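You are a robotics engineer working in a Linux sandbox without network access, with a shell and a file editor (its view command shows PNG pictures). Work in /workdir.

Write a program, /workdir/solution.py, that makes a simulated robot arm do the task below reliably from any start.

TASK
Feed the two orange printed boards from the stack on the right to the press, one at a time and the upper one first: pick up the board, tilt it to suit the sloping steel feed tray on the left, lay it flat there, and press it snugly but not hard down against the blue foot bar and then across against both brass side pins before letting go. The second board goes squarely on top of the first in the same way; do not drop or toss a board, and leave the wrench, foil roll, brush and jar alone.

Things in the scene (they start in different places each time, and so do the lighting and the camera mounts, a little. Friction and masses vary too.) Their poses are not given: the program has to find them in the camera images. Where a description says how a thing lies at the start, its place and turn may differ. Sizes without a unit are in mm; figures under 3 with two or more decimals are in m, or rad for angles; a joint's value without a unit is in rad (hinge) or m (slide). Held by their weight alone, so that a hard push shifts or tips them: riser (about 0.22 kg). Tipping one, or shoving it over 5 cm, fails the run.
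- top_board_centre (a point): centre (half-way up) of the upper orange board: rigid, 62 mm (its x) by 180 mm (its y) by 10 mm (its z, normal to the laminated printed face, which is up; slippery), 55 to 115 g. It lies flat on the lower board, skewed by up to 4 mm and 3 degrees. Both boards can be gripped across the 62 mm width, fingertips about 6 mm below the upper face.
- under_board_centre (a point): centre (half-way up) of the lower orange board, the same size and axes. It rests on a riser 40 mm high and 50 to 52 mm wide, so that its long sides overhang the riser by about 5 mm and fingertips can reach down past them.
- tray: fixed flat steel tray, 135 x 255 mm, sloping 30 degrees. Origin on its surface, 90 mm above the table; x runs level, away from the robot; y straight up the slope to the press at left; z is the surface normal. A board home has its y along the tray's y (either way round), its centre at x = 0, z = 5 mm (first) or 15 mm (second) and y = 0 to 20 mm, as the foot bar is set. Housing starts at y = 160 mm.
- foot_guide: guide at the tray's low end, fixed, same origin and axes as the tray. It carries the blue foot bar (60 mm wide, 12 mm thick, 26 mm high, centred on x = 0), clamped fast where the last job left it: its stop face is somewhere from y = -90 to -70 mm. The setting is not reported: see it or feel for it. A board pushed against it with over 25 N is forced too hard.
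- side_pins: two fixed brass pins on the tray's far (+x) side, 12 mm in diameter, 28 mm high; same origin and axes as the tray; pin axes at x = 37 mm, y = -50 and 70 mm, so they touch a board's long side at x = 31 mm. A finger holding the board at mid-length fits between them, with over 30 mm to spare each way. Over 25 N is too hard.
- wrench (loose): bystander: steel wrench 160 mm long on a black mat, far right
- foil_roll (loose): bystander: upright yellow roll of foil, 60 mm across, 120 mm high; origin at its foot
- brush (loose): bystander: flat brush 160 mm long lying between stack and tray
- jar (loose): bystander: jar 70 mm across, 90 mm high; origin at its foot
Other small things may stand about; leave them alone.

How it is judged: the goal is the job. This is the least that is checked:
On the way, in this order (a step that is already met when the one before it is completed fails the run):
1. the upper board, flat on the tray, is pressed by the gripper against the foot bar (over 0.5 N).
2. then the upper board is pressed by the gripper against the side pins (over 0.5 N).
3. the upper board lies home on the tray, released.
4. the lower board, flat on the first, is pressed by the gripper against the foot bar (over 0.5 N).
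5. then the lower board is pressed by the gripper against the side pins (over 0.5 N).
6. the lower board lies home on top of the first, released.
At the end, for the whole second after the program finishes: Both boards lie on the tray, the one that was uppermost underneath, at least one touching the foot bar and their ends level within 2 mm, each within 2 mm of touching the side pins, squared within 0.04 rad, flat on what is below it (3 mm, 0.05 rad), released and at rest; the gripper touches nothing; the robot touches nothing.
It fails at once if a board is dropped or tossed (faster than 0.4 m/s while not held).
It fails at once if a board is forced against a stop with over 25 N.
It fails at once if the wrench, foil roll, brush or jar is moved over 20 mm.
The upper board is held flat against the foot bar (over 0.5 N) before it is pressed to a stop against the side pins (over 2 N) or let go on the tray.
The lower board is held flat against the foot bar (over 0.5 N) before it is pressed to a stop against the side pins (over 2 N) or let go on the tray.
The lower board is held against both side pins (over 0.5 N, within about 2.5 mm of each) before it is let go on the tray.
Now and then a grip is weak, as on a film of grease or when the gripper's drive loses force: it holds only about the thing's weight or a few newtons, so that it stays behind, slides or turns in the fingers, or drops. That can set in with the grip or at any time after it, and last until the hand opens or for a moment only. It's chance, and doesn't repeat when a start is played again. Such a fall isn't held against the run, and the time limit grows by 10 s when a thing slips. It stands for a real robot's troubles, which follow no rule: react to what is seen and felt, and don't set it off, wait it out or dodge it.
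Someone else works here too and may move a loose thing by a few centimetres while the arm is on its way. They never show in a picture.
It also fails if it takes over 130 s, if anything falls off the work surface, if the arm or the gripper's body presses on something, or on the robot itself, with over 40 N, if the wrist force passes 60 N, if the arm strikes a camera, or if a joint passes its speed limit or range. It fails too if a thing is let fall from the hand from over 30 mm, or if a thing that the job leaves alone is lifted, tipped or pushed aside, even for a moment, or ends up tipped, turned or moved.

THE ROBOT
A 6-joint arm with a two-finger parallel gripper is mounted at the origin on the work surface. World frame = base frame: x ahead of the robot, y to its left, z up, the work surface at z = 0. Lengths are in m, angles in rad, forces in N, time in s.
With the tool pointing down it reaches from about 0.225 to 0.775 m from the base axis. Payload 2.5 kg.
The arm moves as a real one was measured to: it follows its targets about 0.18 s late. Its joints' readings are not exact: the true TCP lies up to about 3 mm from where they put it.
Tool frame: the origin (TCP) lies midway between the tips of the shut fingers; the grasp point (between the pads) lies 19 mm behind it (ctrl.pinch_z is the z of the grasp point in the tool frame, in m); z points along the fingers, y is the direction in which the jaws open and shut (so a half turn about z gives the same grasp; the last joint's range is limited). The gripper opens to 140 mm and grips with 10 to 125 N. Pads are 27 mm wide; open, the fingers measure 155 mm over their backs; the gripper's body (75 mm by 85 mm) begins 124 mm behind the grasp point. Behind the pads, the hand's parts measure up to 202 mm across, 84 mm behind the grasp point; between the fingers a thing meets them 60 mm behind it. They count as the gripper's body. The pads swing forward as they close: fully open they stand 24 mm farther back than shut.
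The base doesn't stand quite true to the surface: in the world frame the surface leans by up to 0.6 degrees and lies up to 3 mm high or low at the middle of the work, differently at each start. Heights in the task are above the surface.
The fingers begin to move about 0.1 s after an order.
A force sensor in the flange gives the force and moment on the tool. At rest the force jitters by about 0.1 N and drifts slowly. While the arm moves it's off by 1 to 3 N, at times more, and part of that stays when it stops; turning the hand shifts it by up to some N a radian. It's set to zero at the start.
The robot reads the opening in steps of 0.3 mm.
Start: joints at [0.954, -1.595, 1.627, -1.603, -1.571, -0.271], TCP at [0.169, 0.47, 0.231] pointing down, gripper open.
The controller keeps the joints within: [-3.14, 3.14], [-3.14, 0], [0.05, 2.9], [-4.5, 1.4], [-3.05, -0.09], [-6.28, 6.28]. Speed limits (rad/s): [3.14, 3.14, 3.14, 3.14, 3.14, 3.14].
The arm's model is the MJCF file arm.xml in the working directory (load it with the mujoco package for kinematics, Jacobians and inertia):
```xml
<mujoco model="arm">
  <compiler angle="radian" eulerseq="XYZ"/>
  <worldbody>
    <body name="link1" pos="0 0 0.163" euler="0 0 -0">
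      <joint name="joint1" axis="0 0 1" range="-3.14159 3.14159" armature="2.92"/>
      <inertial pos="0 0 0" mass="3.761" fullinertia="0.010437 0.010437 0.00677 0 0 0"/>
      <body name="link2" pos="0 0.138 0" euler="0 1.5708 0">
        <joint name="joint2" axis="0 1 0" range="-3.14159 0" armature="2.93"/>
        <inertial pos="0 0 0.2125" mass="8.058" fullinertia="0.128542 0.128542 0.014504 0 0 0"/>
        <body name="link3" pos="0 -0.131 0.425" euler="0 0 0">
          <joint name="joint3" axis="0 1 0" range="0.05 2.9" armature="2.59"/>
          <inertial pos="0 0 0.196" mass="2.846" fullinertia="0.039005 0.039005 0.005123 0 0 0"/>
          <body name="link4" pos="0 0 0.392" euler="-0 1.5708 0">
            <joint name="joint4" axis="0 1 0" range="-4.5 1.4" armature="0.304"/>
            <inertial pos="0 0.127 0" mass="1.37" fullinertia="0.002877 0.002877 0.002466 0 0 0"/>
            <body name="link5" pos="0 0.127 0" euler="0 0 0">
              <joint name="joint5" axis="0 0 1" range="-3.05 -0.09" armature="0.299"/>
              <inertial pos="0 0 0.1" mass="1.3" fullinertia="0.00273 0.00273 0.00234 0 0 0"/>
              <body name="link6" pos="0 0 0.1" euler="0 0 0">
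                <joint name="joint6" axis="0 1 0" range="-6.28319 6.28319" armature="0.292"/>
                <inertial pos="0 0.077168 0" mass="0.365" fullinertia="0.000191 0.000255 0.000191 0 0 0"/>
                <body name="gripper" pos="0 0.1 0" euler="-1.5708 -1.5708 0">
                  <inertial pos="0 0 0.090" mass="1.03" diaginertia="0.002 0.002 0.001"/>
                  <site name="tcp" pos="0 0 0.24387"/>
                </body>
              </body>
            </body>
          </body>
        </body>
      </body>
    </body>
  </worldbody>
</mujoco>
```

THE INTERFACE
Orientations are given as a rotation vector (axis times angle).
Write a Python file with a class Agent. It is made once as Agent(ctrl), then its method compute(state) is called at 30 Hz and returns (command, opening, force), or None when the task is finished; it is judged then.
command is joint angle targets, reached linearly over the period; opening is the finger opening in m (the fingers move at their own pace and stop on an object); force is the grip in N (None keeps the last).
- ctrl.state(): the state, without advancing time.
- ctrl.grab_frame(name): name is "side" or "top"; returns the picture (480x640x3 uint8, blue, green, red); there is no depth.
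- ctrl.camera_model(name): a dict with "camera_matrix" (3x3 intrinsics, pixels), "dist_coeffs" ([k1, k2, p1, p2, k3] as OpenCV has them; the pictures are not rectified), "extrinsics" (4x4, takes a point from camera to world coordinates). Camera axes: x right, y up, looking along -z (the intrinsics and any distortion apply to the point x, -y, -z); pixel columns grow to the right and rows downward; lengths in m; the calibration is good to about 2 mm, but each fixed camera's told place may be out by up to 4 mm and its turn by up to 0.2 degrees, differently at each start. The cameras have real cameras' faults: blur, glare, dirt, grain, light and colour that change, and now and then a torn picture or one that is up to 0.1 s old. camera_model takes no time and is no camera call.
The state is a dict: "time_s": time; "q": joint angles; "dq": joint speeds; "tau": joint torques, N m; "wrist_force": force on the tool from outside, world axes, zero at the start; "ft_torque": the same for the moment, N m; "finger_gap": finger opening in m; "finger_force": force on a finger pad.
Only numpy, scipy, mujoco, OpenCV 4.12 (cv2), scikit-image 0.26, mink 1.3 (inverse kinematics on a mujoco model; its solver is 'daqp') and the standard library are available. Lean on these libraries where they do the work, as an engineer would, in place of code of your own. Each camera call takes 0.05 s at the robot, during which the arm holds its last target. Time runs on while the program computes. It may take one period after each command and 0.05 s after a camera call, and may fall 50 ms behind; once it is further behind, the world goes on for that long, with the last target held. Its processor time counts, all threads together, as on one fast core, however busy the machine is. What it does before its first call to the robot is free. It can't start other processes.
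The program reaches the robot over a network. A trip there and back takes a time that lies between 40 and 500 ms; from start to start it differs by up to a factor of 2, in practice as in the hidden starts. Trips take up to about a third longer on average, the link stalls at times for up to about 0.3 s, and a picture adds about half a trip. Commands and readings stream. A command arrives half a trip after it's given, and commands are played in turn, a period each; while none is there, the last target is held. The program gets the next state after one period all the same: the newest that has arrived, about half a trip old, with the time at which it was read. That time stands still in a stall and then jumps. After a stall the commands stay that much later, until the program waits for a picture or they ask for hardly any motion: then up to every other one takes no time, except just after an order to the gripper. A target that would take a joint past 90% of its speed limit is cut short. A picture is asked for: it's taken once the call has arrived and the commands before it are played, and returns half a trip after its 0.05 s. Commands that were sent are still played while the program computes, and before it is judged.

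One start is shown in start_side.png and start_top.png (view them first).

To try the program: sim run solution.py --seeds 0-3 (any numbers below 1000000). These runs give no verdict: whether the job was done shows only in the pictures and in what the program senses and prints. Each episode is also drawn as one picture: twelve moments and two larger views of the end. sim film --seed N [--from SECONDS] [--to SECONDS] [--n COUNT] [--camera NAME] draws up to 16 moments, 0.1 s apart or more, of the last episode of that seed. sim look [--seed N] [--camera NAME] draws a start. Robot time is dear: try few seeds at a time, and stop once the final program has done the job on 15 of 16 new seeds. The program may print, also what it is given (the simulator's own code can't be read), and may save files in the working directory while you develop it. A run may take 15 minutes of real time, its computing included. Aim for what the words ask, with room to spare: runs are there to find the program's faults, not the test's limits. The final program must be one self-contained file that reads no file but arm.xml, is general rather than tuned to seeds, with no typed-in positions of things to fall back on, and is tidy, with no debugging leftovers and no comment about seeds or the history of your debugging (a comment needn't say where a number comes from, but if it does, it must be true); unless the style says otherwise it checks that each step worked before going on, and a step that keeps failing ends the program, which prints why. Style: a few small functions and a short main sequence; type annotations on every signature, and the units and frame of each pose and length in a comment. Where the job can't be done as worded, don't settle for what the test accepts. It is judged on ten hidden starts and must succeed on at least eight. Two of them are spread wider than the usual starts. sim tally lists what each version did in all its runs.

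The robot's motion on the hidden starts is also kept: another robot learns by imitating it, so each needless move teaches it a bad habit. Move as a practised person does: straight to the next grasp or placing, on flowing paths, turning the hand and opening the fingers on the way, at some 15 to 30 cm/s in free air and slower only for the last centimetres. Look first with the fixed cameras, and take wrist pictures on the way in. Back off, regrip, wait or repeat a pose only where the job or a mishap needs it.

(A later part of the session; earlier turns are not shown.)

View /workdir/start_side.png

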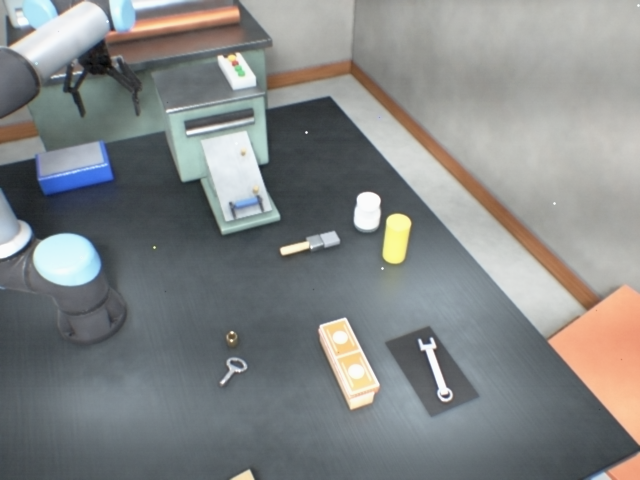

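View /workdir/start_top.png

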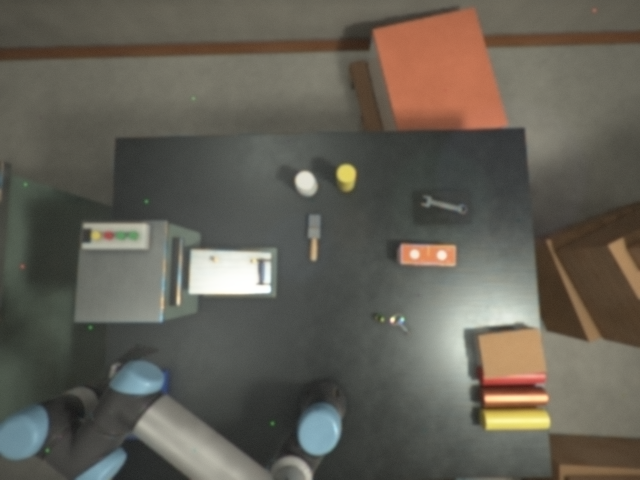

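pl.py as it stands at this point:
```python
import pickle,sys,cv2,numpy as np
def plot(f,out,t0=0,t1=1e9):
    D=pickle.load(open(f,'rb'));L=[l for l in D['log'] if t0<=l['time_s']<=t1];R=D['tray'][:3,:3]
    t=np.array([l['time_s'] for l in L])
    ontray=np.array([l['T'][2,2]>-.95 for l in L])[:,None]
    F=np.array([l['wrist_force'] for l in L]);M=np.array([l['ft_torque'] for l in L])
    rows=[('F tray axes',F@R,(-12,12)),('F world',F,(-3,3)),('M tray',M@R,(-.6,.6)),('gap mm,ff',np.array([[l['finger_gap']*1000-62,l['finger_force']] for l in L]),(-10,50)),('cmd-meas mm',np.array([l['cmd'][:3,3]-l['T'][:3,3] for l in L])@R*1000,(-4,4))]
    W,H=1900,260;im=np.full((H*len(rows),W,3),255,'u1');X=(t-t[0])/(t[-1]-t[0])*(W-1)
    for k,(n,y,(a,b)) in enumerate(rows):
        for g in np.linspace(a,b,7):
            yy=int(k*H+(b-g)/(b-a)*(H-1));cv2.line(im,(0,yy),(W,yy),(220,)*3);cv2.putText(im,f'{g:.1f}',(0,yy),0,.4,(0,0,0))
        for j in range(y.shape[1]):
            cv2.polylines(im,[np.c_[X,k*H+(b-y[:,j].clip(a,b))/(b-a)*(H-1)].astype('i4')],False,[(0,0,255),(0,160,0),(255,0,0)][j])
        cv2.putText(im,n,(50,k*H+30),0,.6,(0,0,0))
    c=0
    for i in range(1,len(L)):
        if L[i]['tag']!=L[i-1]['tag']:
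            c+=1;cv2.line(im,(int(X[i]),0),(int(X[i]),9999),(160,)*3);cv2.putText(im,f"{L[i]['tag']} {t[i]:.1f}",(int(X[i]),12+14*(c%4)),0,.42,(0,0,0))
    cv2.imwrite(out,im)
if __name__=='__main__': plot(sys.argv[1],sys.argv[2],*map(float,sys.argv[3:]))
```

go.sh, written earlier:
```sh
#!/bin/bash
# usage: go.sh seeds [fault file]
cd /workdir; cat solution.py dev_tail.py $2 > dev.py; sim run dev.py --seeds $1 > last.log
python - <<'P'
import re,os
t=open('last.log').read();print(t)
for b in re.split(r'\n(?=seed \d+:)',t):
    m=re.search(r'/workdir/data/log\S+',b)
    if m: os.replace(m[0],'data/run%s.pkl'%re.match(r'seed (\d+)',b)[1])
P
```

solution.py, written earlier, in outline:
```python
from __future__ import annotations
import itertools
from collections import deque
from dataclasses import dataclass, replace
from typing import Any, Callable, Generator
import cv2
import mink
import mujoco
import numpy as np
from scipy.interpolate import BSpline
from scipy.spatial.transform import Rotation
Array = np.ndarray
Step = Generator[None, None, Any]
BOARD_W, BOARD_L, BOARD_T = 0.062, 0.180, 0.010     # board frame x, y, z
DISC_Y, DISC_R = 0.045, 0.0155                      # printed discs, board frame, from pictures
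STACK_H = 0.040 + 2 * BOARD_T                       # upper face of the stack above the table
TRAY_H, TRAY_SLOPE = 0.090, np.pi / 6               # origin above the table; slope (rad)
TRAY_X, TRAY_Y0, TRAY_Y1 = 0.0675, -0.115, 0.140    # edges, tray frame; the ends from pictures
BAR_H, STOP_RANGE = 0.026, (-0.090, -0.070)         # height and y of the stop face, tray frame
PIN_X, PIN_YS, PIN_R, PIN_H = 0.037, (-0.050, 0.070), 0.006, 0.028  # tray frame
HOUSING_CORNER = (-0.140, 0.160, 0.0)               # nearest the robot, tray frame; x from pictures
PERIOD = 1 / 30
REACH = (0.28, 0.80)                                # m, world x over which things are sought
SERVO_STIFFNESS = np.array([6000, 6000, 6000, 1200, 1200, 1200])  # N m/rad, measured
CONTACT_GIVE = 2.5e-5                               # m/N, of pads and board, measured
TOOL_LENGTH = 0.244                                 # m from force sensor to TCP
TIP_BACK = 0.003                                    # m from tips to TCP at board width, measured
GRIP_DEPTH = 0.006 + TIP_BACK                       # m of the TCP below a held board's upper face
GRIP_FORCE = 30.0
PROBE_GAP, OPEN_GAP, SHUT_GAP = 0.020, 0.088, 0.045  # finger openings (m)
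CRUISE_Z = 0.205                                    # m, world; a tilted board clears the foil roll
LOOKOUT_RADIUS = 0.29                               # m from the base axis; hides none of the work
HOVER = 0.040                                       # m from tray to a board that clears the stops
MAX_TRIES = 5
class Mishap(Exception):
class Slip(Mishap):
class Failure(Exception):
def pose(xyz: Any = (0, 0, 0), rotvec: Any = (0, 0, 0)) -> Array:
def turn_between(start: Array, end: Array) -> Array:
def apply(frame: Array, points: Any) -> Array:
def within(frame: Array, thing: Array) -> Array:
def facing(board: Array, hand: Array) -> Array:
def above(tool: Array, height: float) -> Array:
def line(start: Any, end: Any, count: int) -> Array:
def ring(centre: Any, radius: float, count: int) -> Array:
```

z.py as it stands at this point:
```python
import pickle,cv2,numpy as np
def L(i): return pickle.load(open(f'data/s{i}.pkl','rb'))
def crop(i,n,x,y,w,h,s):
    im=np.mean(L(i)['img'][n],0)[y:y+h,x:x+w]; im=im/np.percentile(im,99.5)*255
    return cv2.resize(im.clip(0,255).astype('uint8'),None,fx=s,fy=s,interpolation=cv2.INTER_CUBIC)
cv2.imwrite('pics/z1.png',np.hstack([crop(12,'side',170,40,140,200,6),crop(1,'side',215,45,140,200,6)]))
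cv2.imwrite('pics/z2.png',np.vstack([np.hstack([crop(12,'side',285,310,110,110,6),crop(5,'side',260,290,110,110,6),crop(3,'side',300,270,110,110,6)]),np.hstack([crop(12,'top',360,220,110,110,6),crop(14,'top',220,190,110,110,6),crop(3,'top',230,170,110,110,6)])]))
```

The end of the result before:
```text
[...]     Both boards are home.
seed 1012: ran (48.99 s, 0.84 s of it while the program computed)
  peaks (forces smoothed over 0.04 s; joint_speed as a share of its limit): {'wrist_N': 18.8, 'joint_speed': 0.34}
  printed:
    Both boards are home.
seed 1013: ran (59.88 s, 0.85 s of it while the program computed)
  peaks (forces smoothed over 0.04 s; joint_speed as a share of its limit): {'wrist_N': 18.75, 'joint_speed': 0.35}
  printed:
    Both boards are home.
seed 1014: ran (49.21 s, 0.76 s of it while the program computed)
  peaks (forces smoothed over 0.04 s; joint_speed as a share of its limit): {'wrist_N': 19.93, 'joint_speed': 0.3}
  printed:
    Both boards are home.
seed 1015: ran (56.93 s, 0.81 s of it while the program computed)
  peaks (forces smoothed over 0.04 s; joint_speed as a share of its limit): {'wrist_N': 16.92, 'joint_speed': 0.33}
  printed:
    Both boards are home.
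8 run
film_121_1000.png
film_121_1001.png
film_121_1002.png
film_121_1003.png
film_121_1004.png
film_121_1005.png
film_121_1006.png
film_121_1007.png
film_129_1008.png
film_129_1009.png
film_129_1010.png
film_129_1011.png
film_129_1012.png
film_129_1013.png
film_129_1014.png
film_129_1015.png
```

```bash
cd /workdir; cat > ends.py <<'E'
import cv2,glob,numpy as np,sys
T=[]
for f in sorted(sum([glob.glob(g) for g in sys.argv[1:]],[]),key=lambda f:f.split('_')[-1]):
    im=cv2.imread(f)[-450:];t=np.hstack([im[130:330,130:400],im[90:290,770:980]]);cv2.putText(t,f.split('_')[-1][:-4],(2,14),0,.5,(0,255,255));T.append(t)
T+= [T[0]*0]*(-len(T)%4)
cv2.imwrite('pics/ends.png',np.vstack([np.hstack(T[i:i+4]) for i in range(0,len(T),4)]))
E
python ends.py 'pics/film_12[19]_10*.png'
cat > f_dbg.py <<'E'

_ih=is_home
def is_home(arm,tray,level):
    r=_ih(arm,tray,level);home = tray.seen @ pose((0, tray.stop + BOARD_L / 2, (level + 1) * BOARD_T));s,sc=fit(arm.views['side'],HALF_EDGES,home)
    print('home',r,within(home,s).round(4),sc,tray.stop,within(tray.frame,arm.target).round(4))
    if not r: raise Failure('dbg')
    return r
E
./go.sh 1010 f_dbg.py; python pl.py data/run1010.pkl pics/p0.png;python - <<'E'
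import pickle,cv2,numpy as np
from solution import *
D=pickle.load(open('data/run1010.pkl','rb'));P=D['pics'];S=D['obj']['seen'];R=[]
for p in [P[0],P[1],P[3],P[-1]]:
    v=View(p[2],p[3]);X,Y=np.meshgrid(np.arange(-.1,.1,.0005),np.arange(.2,-.16,-.0005))
    im=v.colours(apply(S,np.stack([X,Y,0*X+.01],-1)));lo=np.percentile(im,1);im=((im-lo)/(im.max()-lo)*255).clip(0,255).astype('u1')
    for q in TRAY_EDGES[:,0]: cv2.circle(im,(int((q[0]+.1)*2000),int((.2-q[1])*2000)),1,(0,0,255))
    R.append(im)
cv2.imwrite('pics/z1.png',np.vstack([np.hstack(R),np.pad(np.hstack([P[0][2],P[1][2]]),((0,0),(0,sum(r.shape[1] for r in R)-1280),(0,0)))]))
E
```

View /workdir/pics/ends.png

View /workdir/pics/z1.png

```text
seed 1010: stopped at 130.01 s: out of time (130.01 s, 4.29 s of it while the program computed)
  peaks (forces smoothed over 0.04 s; joint_speed as a share of its limit): {'wrist_N': 31.76, 'joint_speed': 0.3}
  printed:
    home True [-0.0057  0.0083  0.    ] 0.4508415758609772 -0.07 [0.0025 0.0381 0.0076]
    Board 2: it was not felt to bear on the foot bar.
    Board 2: it was not felt to bear on the foot bar.
    Board 2: it was not felt to bear on the foot bar.
seed 1010 drawn, picture: /workdir/pics/film_130_1010.png
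1 run

Traceback (most recent call last):
  File "/workdir/pl.py", line 20, in <module>
    if __name__=='__main__': plot(sys.argv[1],sys.argv[2],*map(float,sys.argv[3:]))
                             ~~~~^^^^^^^^^^^^^^^^^^^^^^^^^^^^^^^^^^^^^^^^^^^^^^^^^^
  File "/workdir/pl.py", line 3, in plot
    D=pickle.load(open(f,'rb'));L=[l for l in D['log'] if t0<=l['time_s']<=t1];R=D['tray'][:3,:3]
                  ~~~~^^^^^^^^
FileNotFoundError: [Errno 2] No such file or directory: 'data/run1010.pkl'
Traceback (most recent call last):
  File "<stdin>", line 3, in <module>
FileNotFoundError: [Errno 2] No such file or directory: 'data/run1010.pkl'
```

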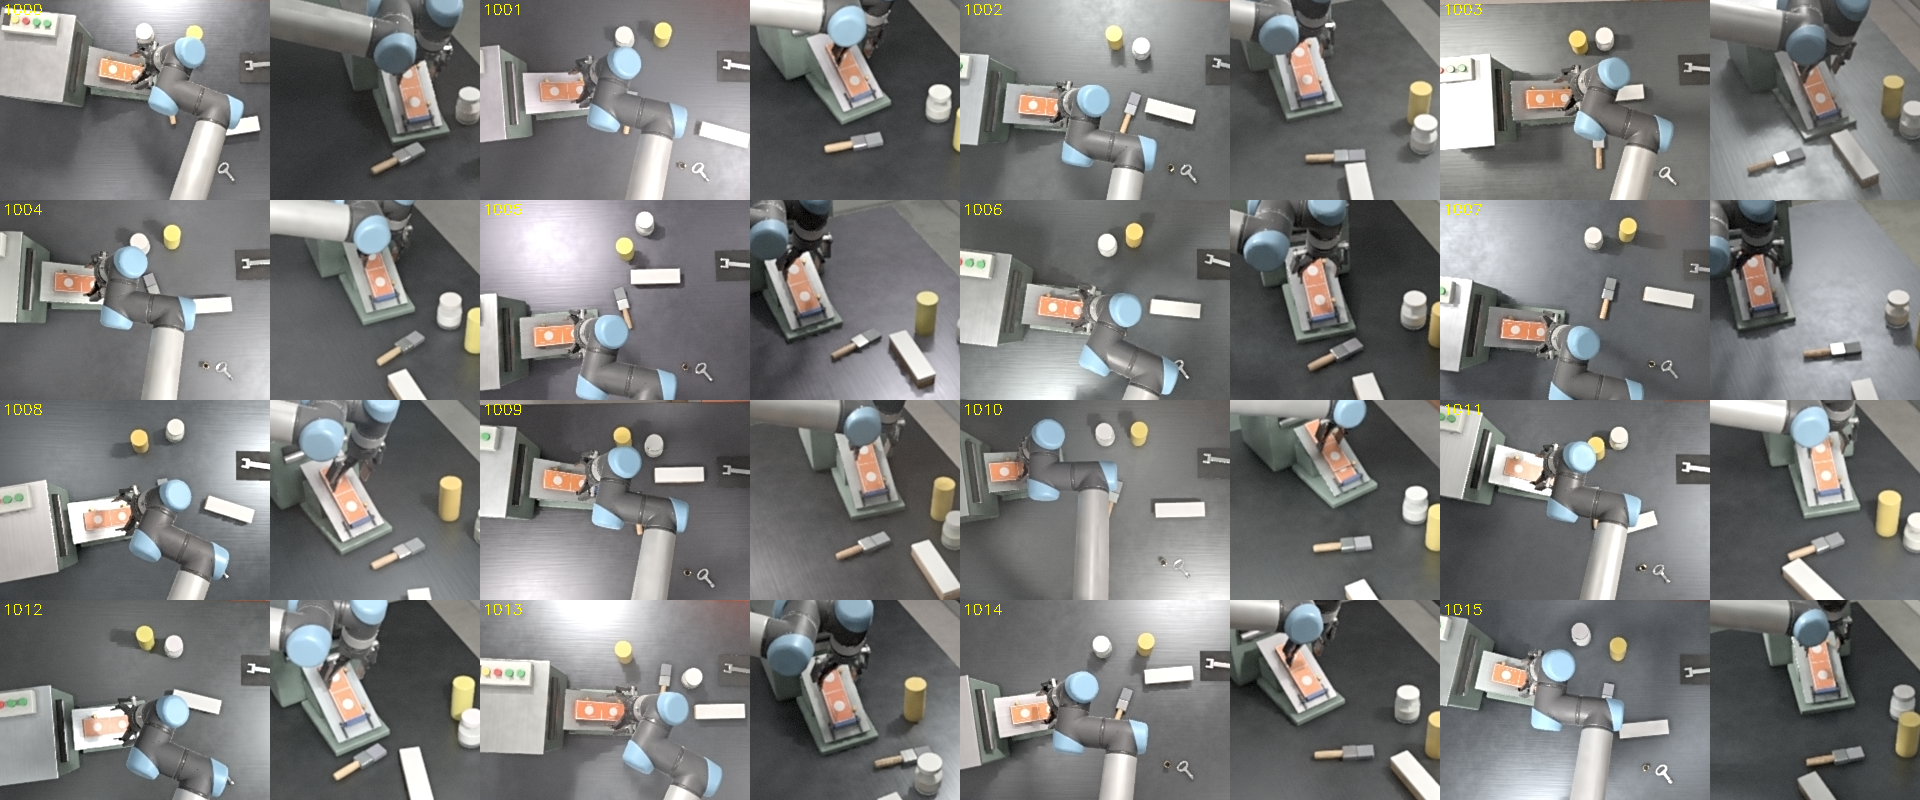

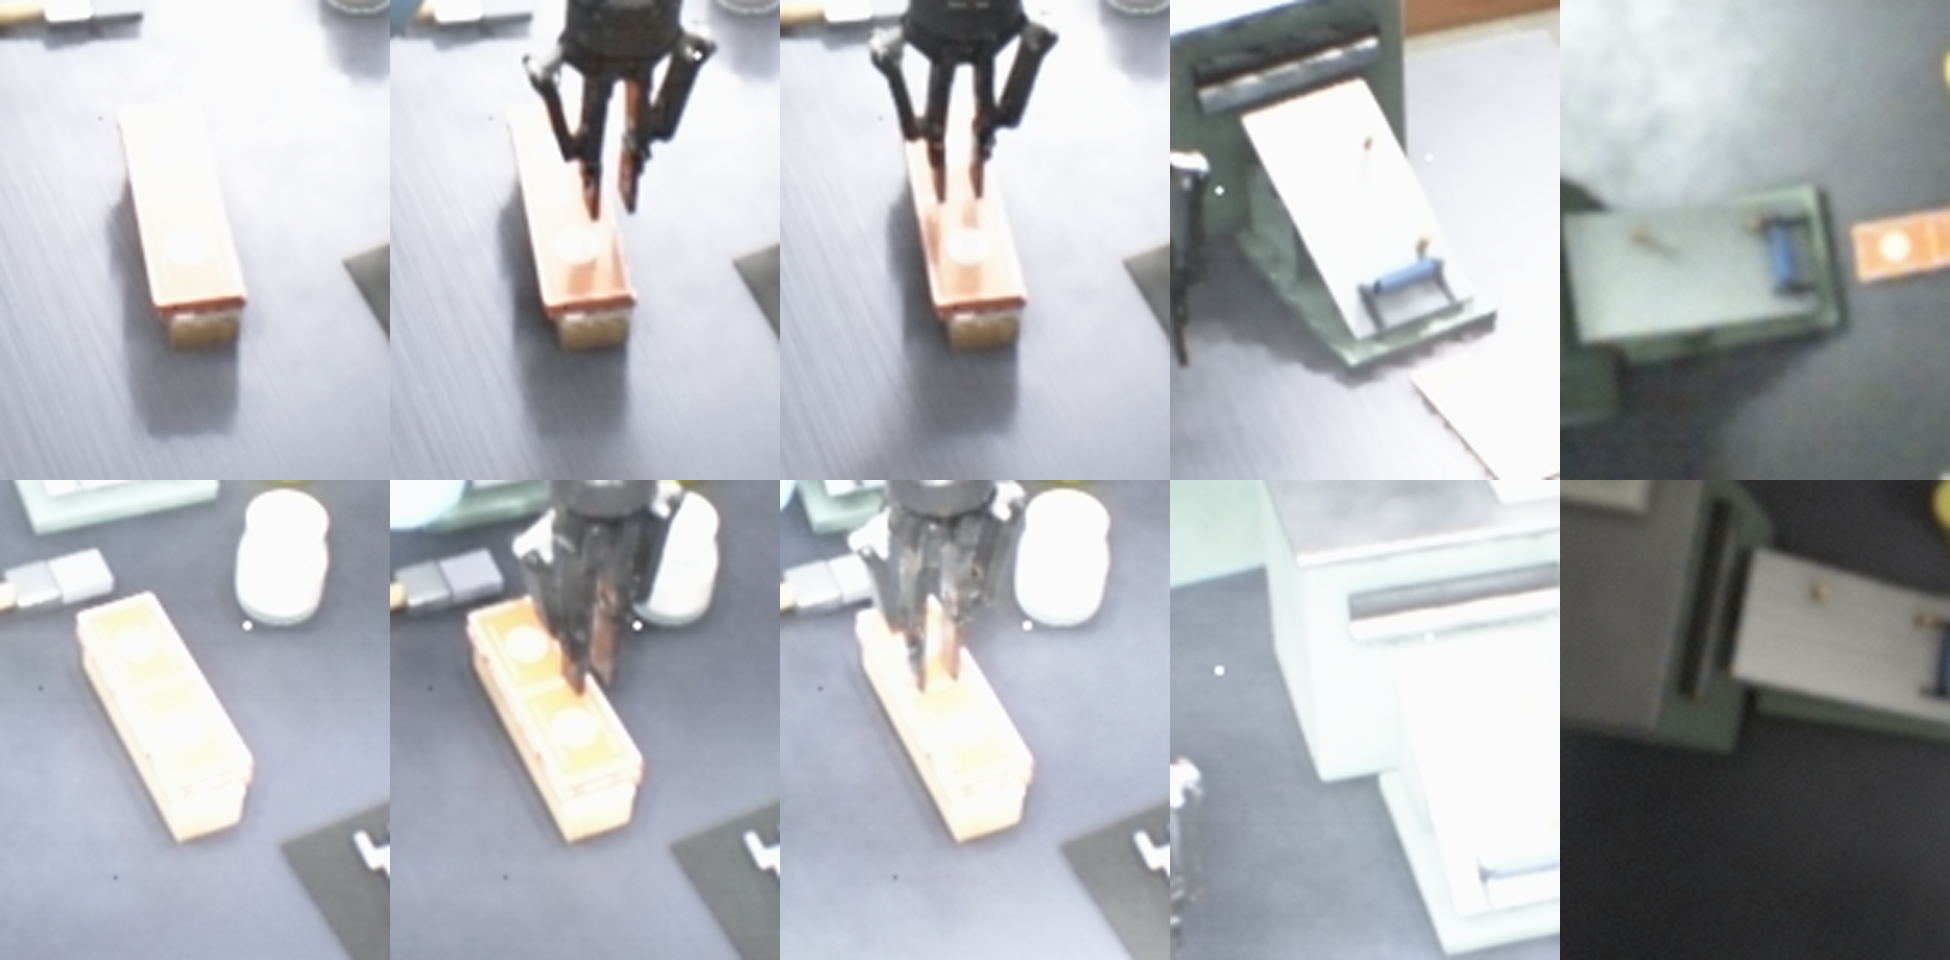

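```bash
cd /workdir; sed -i "s/    if not r: raise Failure('dbg')/    raise Failure('dbg')/" f_dbg.py; cp solution.py solution_v1.py; ./go.sh 1010 f_dbg.py; python - <<'E'
import pickle,cv2,numpy as np
from solution import *
D=pickle.load(open('data/run1010.pkl','rb'));P=D['pics'];S=D['obj']['seen'];R=[]
print(len(P),D['obj'])
for p in [P[0],P[1],P[3],P[-1]]:
    v=View(p[2],p[3]);X,Y=np.meshgrid(np.arange(-.1,.1,.0005),np.arange(.2,-.16,-.0005))
    im=v.colours(apply(S,np.stack([X,Y,0*X],-1)));lo=np.percentile(im,1);im=((im-lo)/(im.max()-lo)*255).clip(0,255).astype('u1')
    for q in TRAY_EDGES[:,0]: cv2.circle(im,(int((q[0]+.1)*2000),int((.2-q[1])*2000)),1,(0,0,255))
    R.append(im)
cv2.imwrite('pics/z2.png',np.vstack([np.hstack(R),np.pad(np.hstack([P[0][2],P[1][2]]),((0,0),(0,sum(r.shape[1] for r in R)-1280),(0,0)))]))
E
```

View /workdir/pics/z2.png

```text
seed 1010: ran (44.78 s, 1.95 s of it while the program computed)
  peaks (forces smoothed over 0.04 s; joint_speed as a share of its limit): {'wrist_N': 32.84, 'joint_speed': 0.3}
  printed:
    Board 1: it slipped out of the fingers.
    home True [-0.0042  0.0063  0.    ] 0.40101492404937744 -0.07 [0.0026 0.0363 0.0075]
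    Stopped: dbg.
    /workdir/data/log8143_20856.pkl
seed 1010 drawn, picture: /workdir/pics/film_131_1010.png
1 run

9 {'frame': array([[ 0.98039659, -0.17063672,  0.09851716,  0.60729421],
       [ 0.19703432,  0.84904835, -0.4901983 ,  0.2992925 ],
       [ 0.        ,  0.5       ,  0.8660254 ,  0.09      ],
       [ 0.        ,  0.        ,  0.        ,  1.        ]]), 'seen': array([[ 0.97966728, -0.17374987,  0.10031453,  0.61092944],
       [ 0.20062907,  0.84841675, -0.48983364,  0.31531028],
       [ 0.        ,  0.5       ,  0.8660254 ,  0.09      ],
       [ 0.        ,  0.        ,  0.        ,  1.        ]]), 'stop': -0.07, 'home': None}
```

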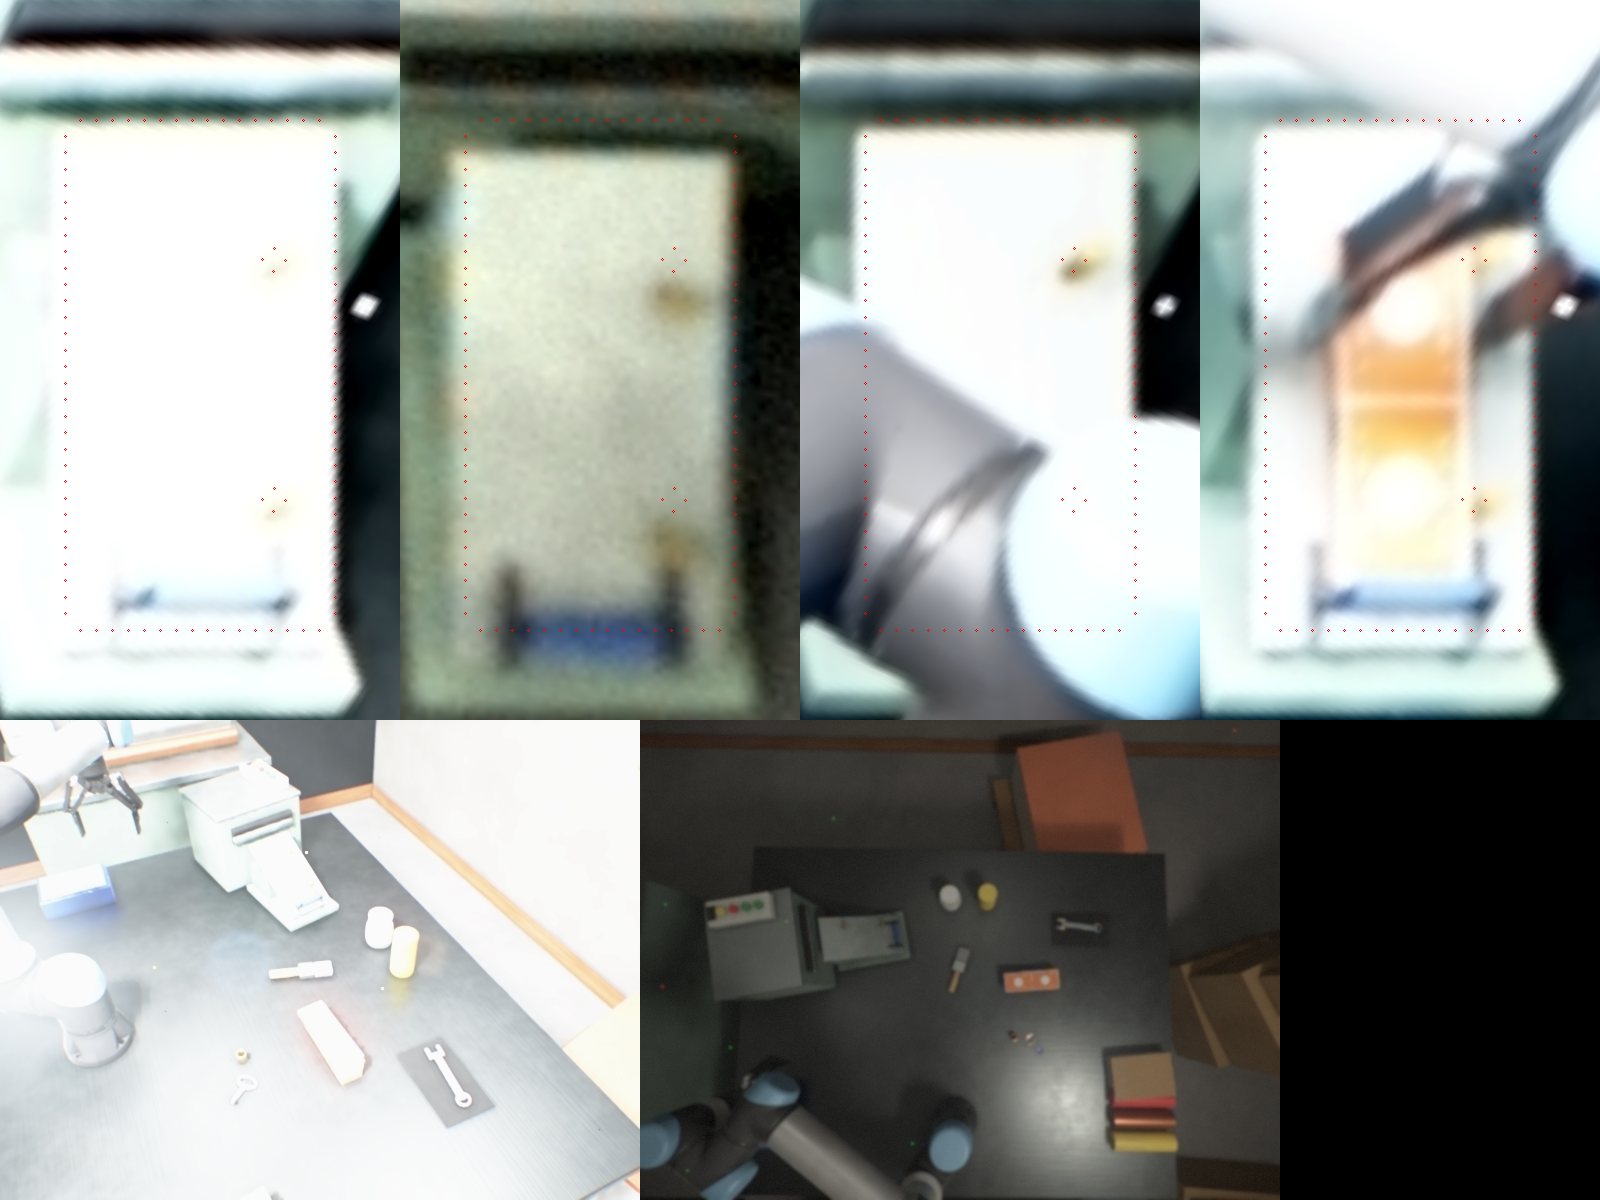

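```bash
cd /workdir; cat > d1.py <<'E'
import pickle,cv2,numpy as np
from solution import *
np.set_printoptions(suppress=True,linewidth=200,precision=4)
D=pickle.load(open('data/run1010.pkl','rb'));P=D['pics'];V=[View(p[2],p[3]) for p in P]
for p in P: print(round(p[0],1),p[1],p[4][:3,3])
for E,h,ys in((BOARD_EDGES,STACK_H,np.arange(-0.52, 0.08, 0.009)),(apply(pose(rotvec=(TRAY_SLOPE,0,0)),TRAY_EDGES),TRAY_H,np.arange(-0.08, 0.5, 0.01))):
    f=locate(V[:2],E,h,ys);print([(a[:3,3],round(np.arctan2(a[1,0],a[0,0]),3),round(s,2)) for a,s in f],fuse(V[:2],f)[:3,3])
b,sh=find_stack(V[:2]);print(sh)
for i in (2,3):
    m=moved_to(V[i],b.seen);print(i,None if m is None else (within(b.seen,m),V[i].match(HALF_EDGES,m[None],False),V[i].match(HALF_EDGES,b.seen[None],False)))
ys=np.arange(-.13,-.05,.002);strip=np.stack(np.meshgrid(span(0.02, 0.002), ys, BAR_H), -1)[:, :, 0]
print((V[0].colours(apply(D['obj']['seen'],strip))@(1,-.5,-.5)).mean(1).round(1))
R=[]
for i in (0,1,2,3):
    X,Y=np.meshgrid(np.arange(-.08,.08,.0005),np.arange(.16,-.16,-.0005))
    im=V[i].colours(apply(b.seen,np.stack([X,Y,0*X],-1)));lo=np.percentile(im,1);im=((im-lo)/(im.max()-lo)*255).clip(0,255).astype('u1')
    for q in BOARD_EDGES[:,0]: cv2.circle(im,(int((q[0]+.08)*2000),int((.16-q[1])*2000)),1,(255,0,0))
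    R.append(im)
cv2.imwrite('pics/z2.png',np.hstack(R))
E
python d1.py
```

View /workdir/pics/z2.png

```text
0.0 side [0.1695 0.4704 0.2312]
0.0 top [0.1695 0.4704 0.2312]
5.5 side [ 0.4687 -0.2502  0.069 ]
12.8 side [ 0.4689 -0.2491  0.071 ]
15.3 side [ 0.2671 -0.1129  0.205 ]
15.3 top [ 0.2671 -0.1129  0.205 ]
19.6 side [ 0.4665 -0.2518  0.0667]
34.2 side [0.5995 0.3024 0.14  ]
42.5 side [0.6044 0.3269 0.1147]
[(array([ 0.4711, -0.2418,  0.06  ]), np.float64(0.086), 0.6), (array([ 0.4686, -0.251 ,  0.06  ]), np.float64(0.086), 1.33)] [ 0.4687 -0.2502  0.06  ]
[(array([0.6109, 0.3153, 0.09  ]), np.float64(0.202), 0.77), (array([0.6075, 0.2972, 0.09  ]), np.float64(0.196), 1.13)] [0.6073 0.2993 0.09  ]
[0.0025 0.0092 0.    ]
2 None
3 None
[ 1.2  0.9  0.7  0.7  0.8  1.2  2.3  4.4  6.3  7.2  7.7  7.7  6.5  4.6  3.4  2.6  1.8  1.   0.6  0.3  0.1  0.1  0.1  0.1  0.  -0.  -0.1 -0.3 -0.7 -1.  -1.3 -1.4 -1.4 -1.4 -1.3 -0.9 -0.5 -0.3 -0.1
 -0.1]
```

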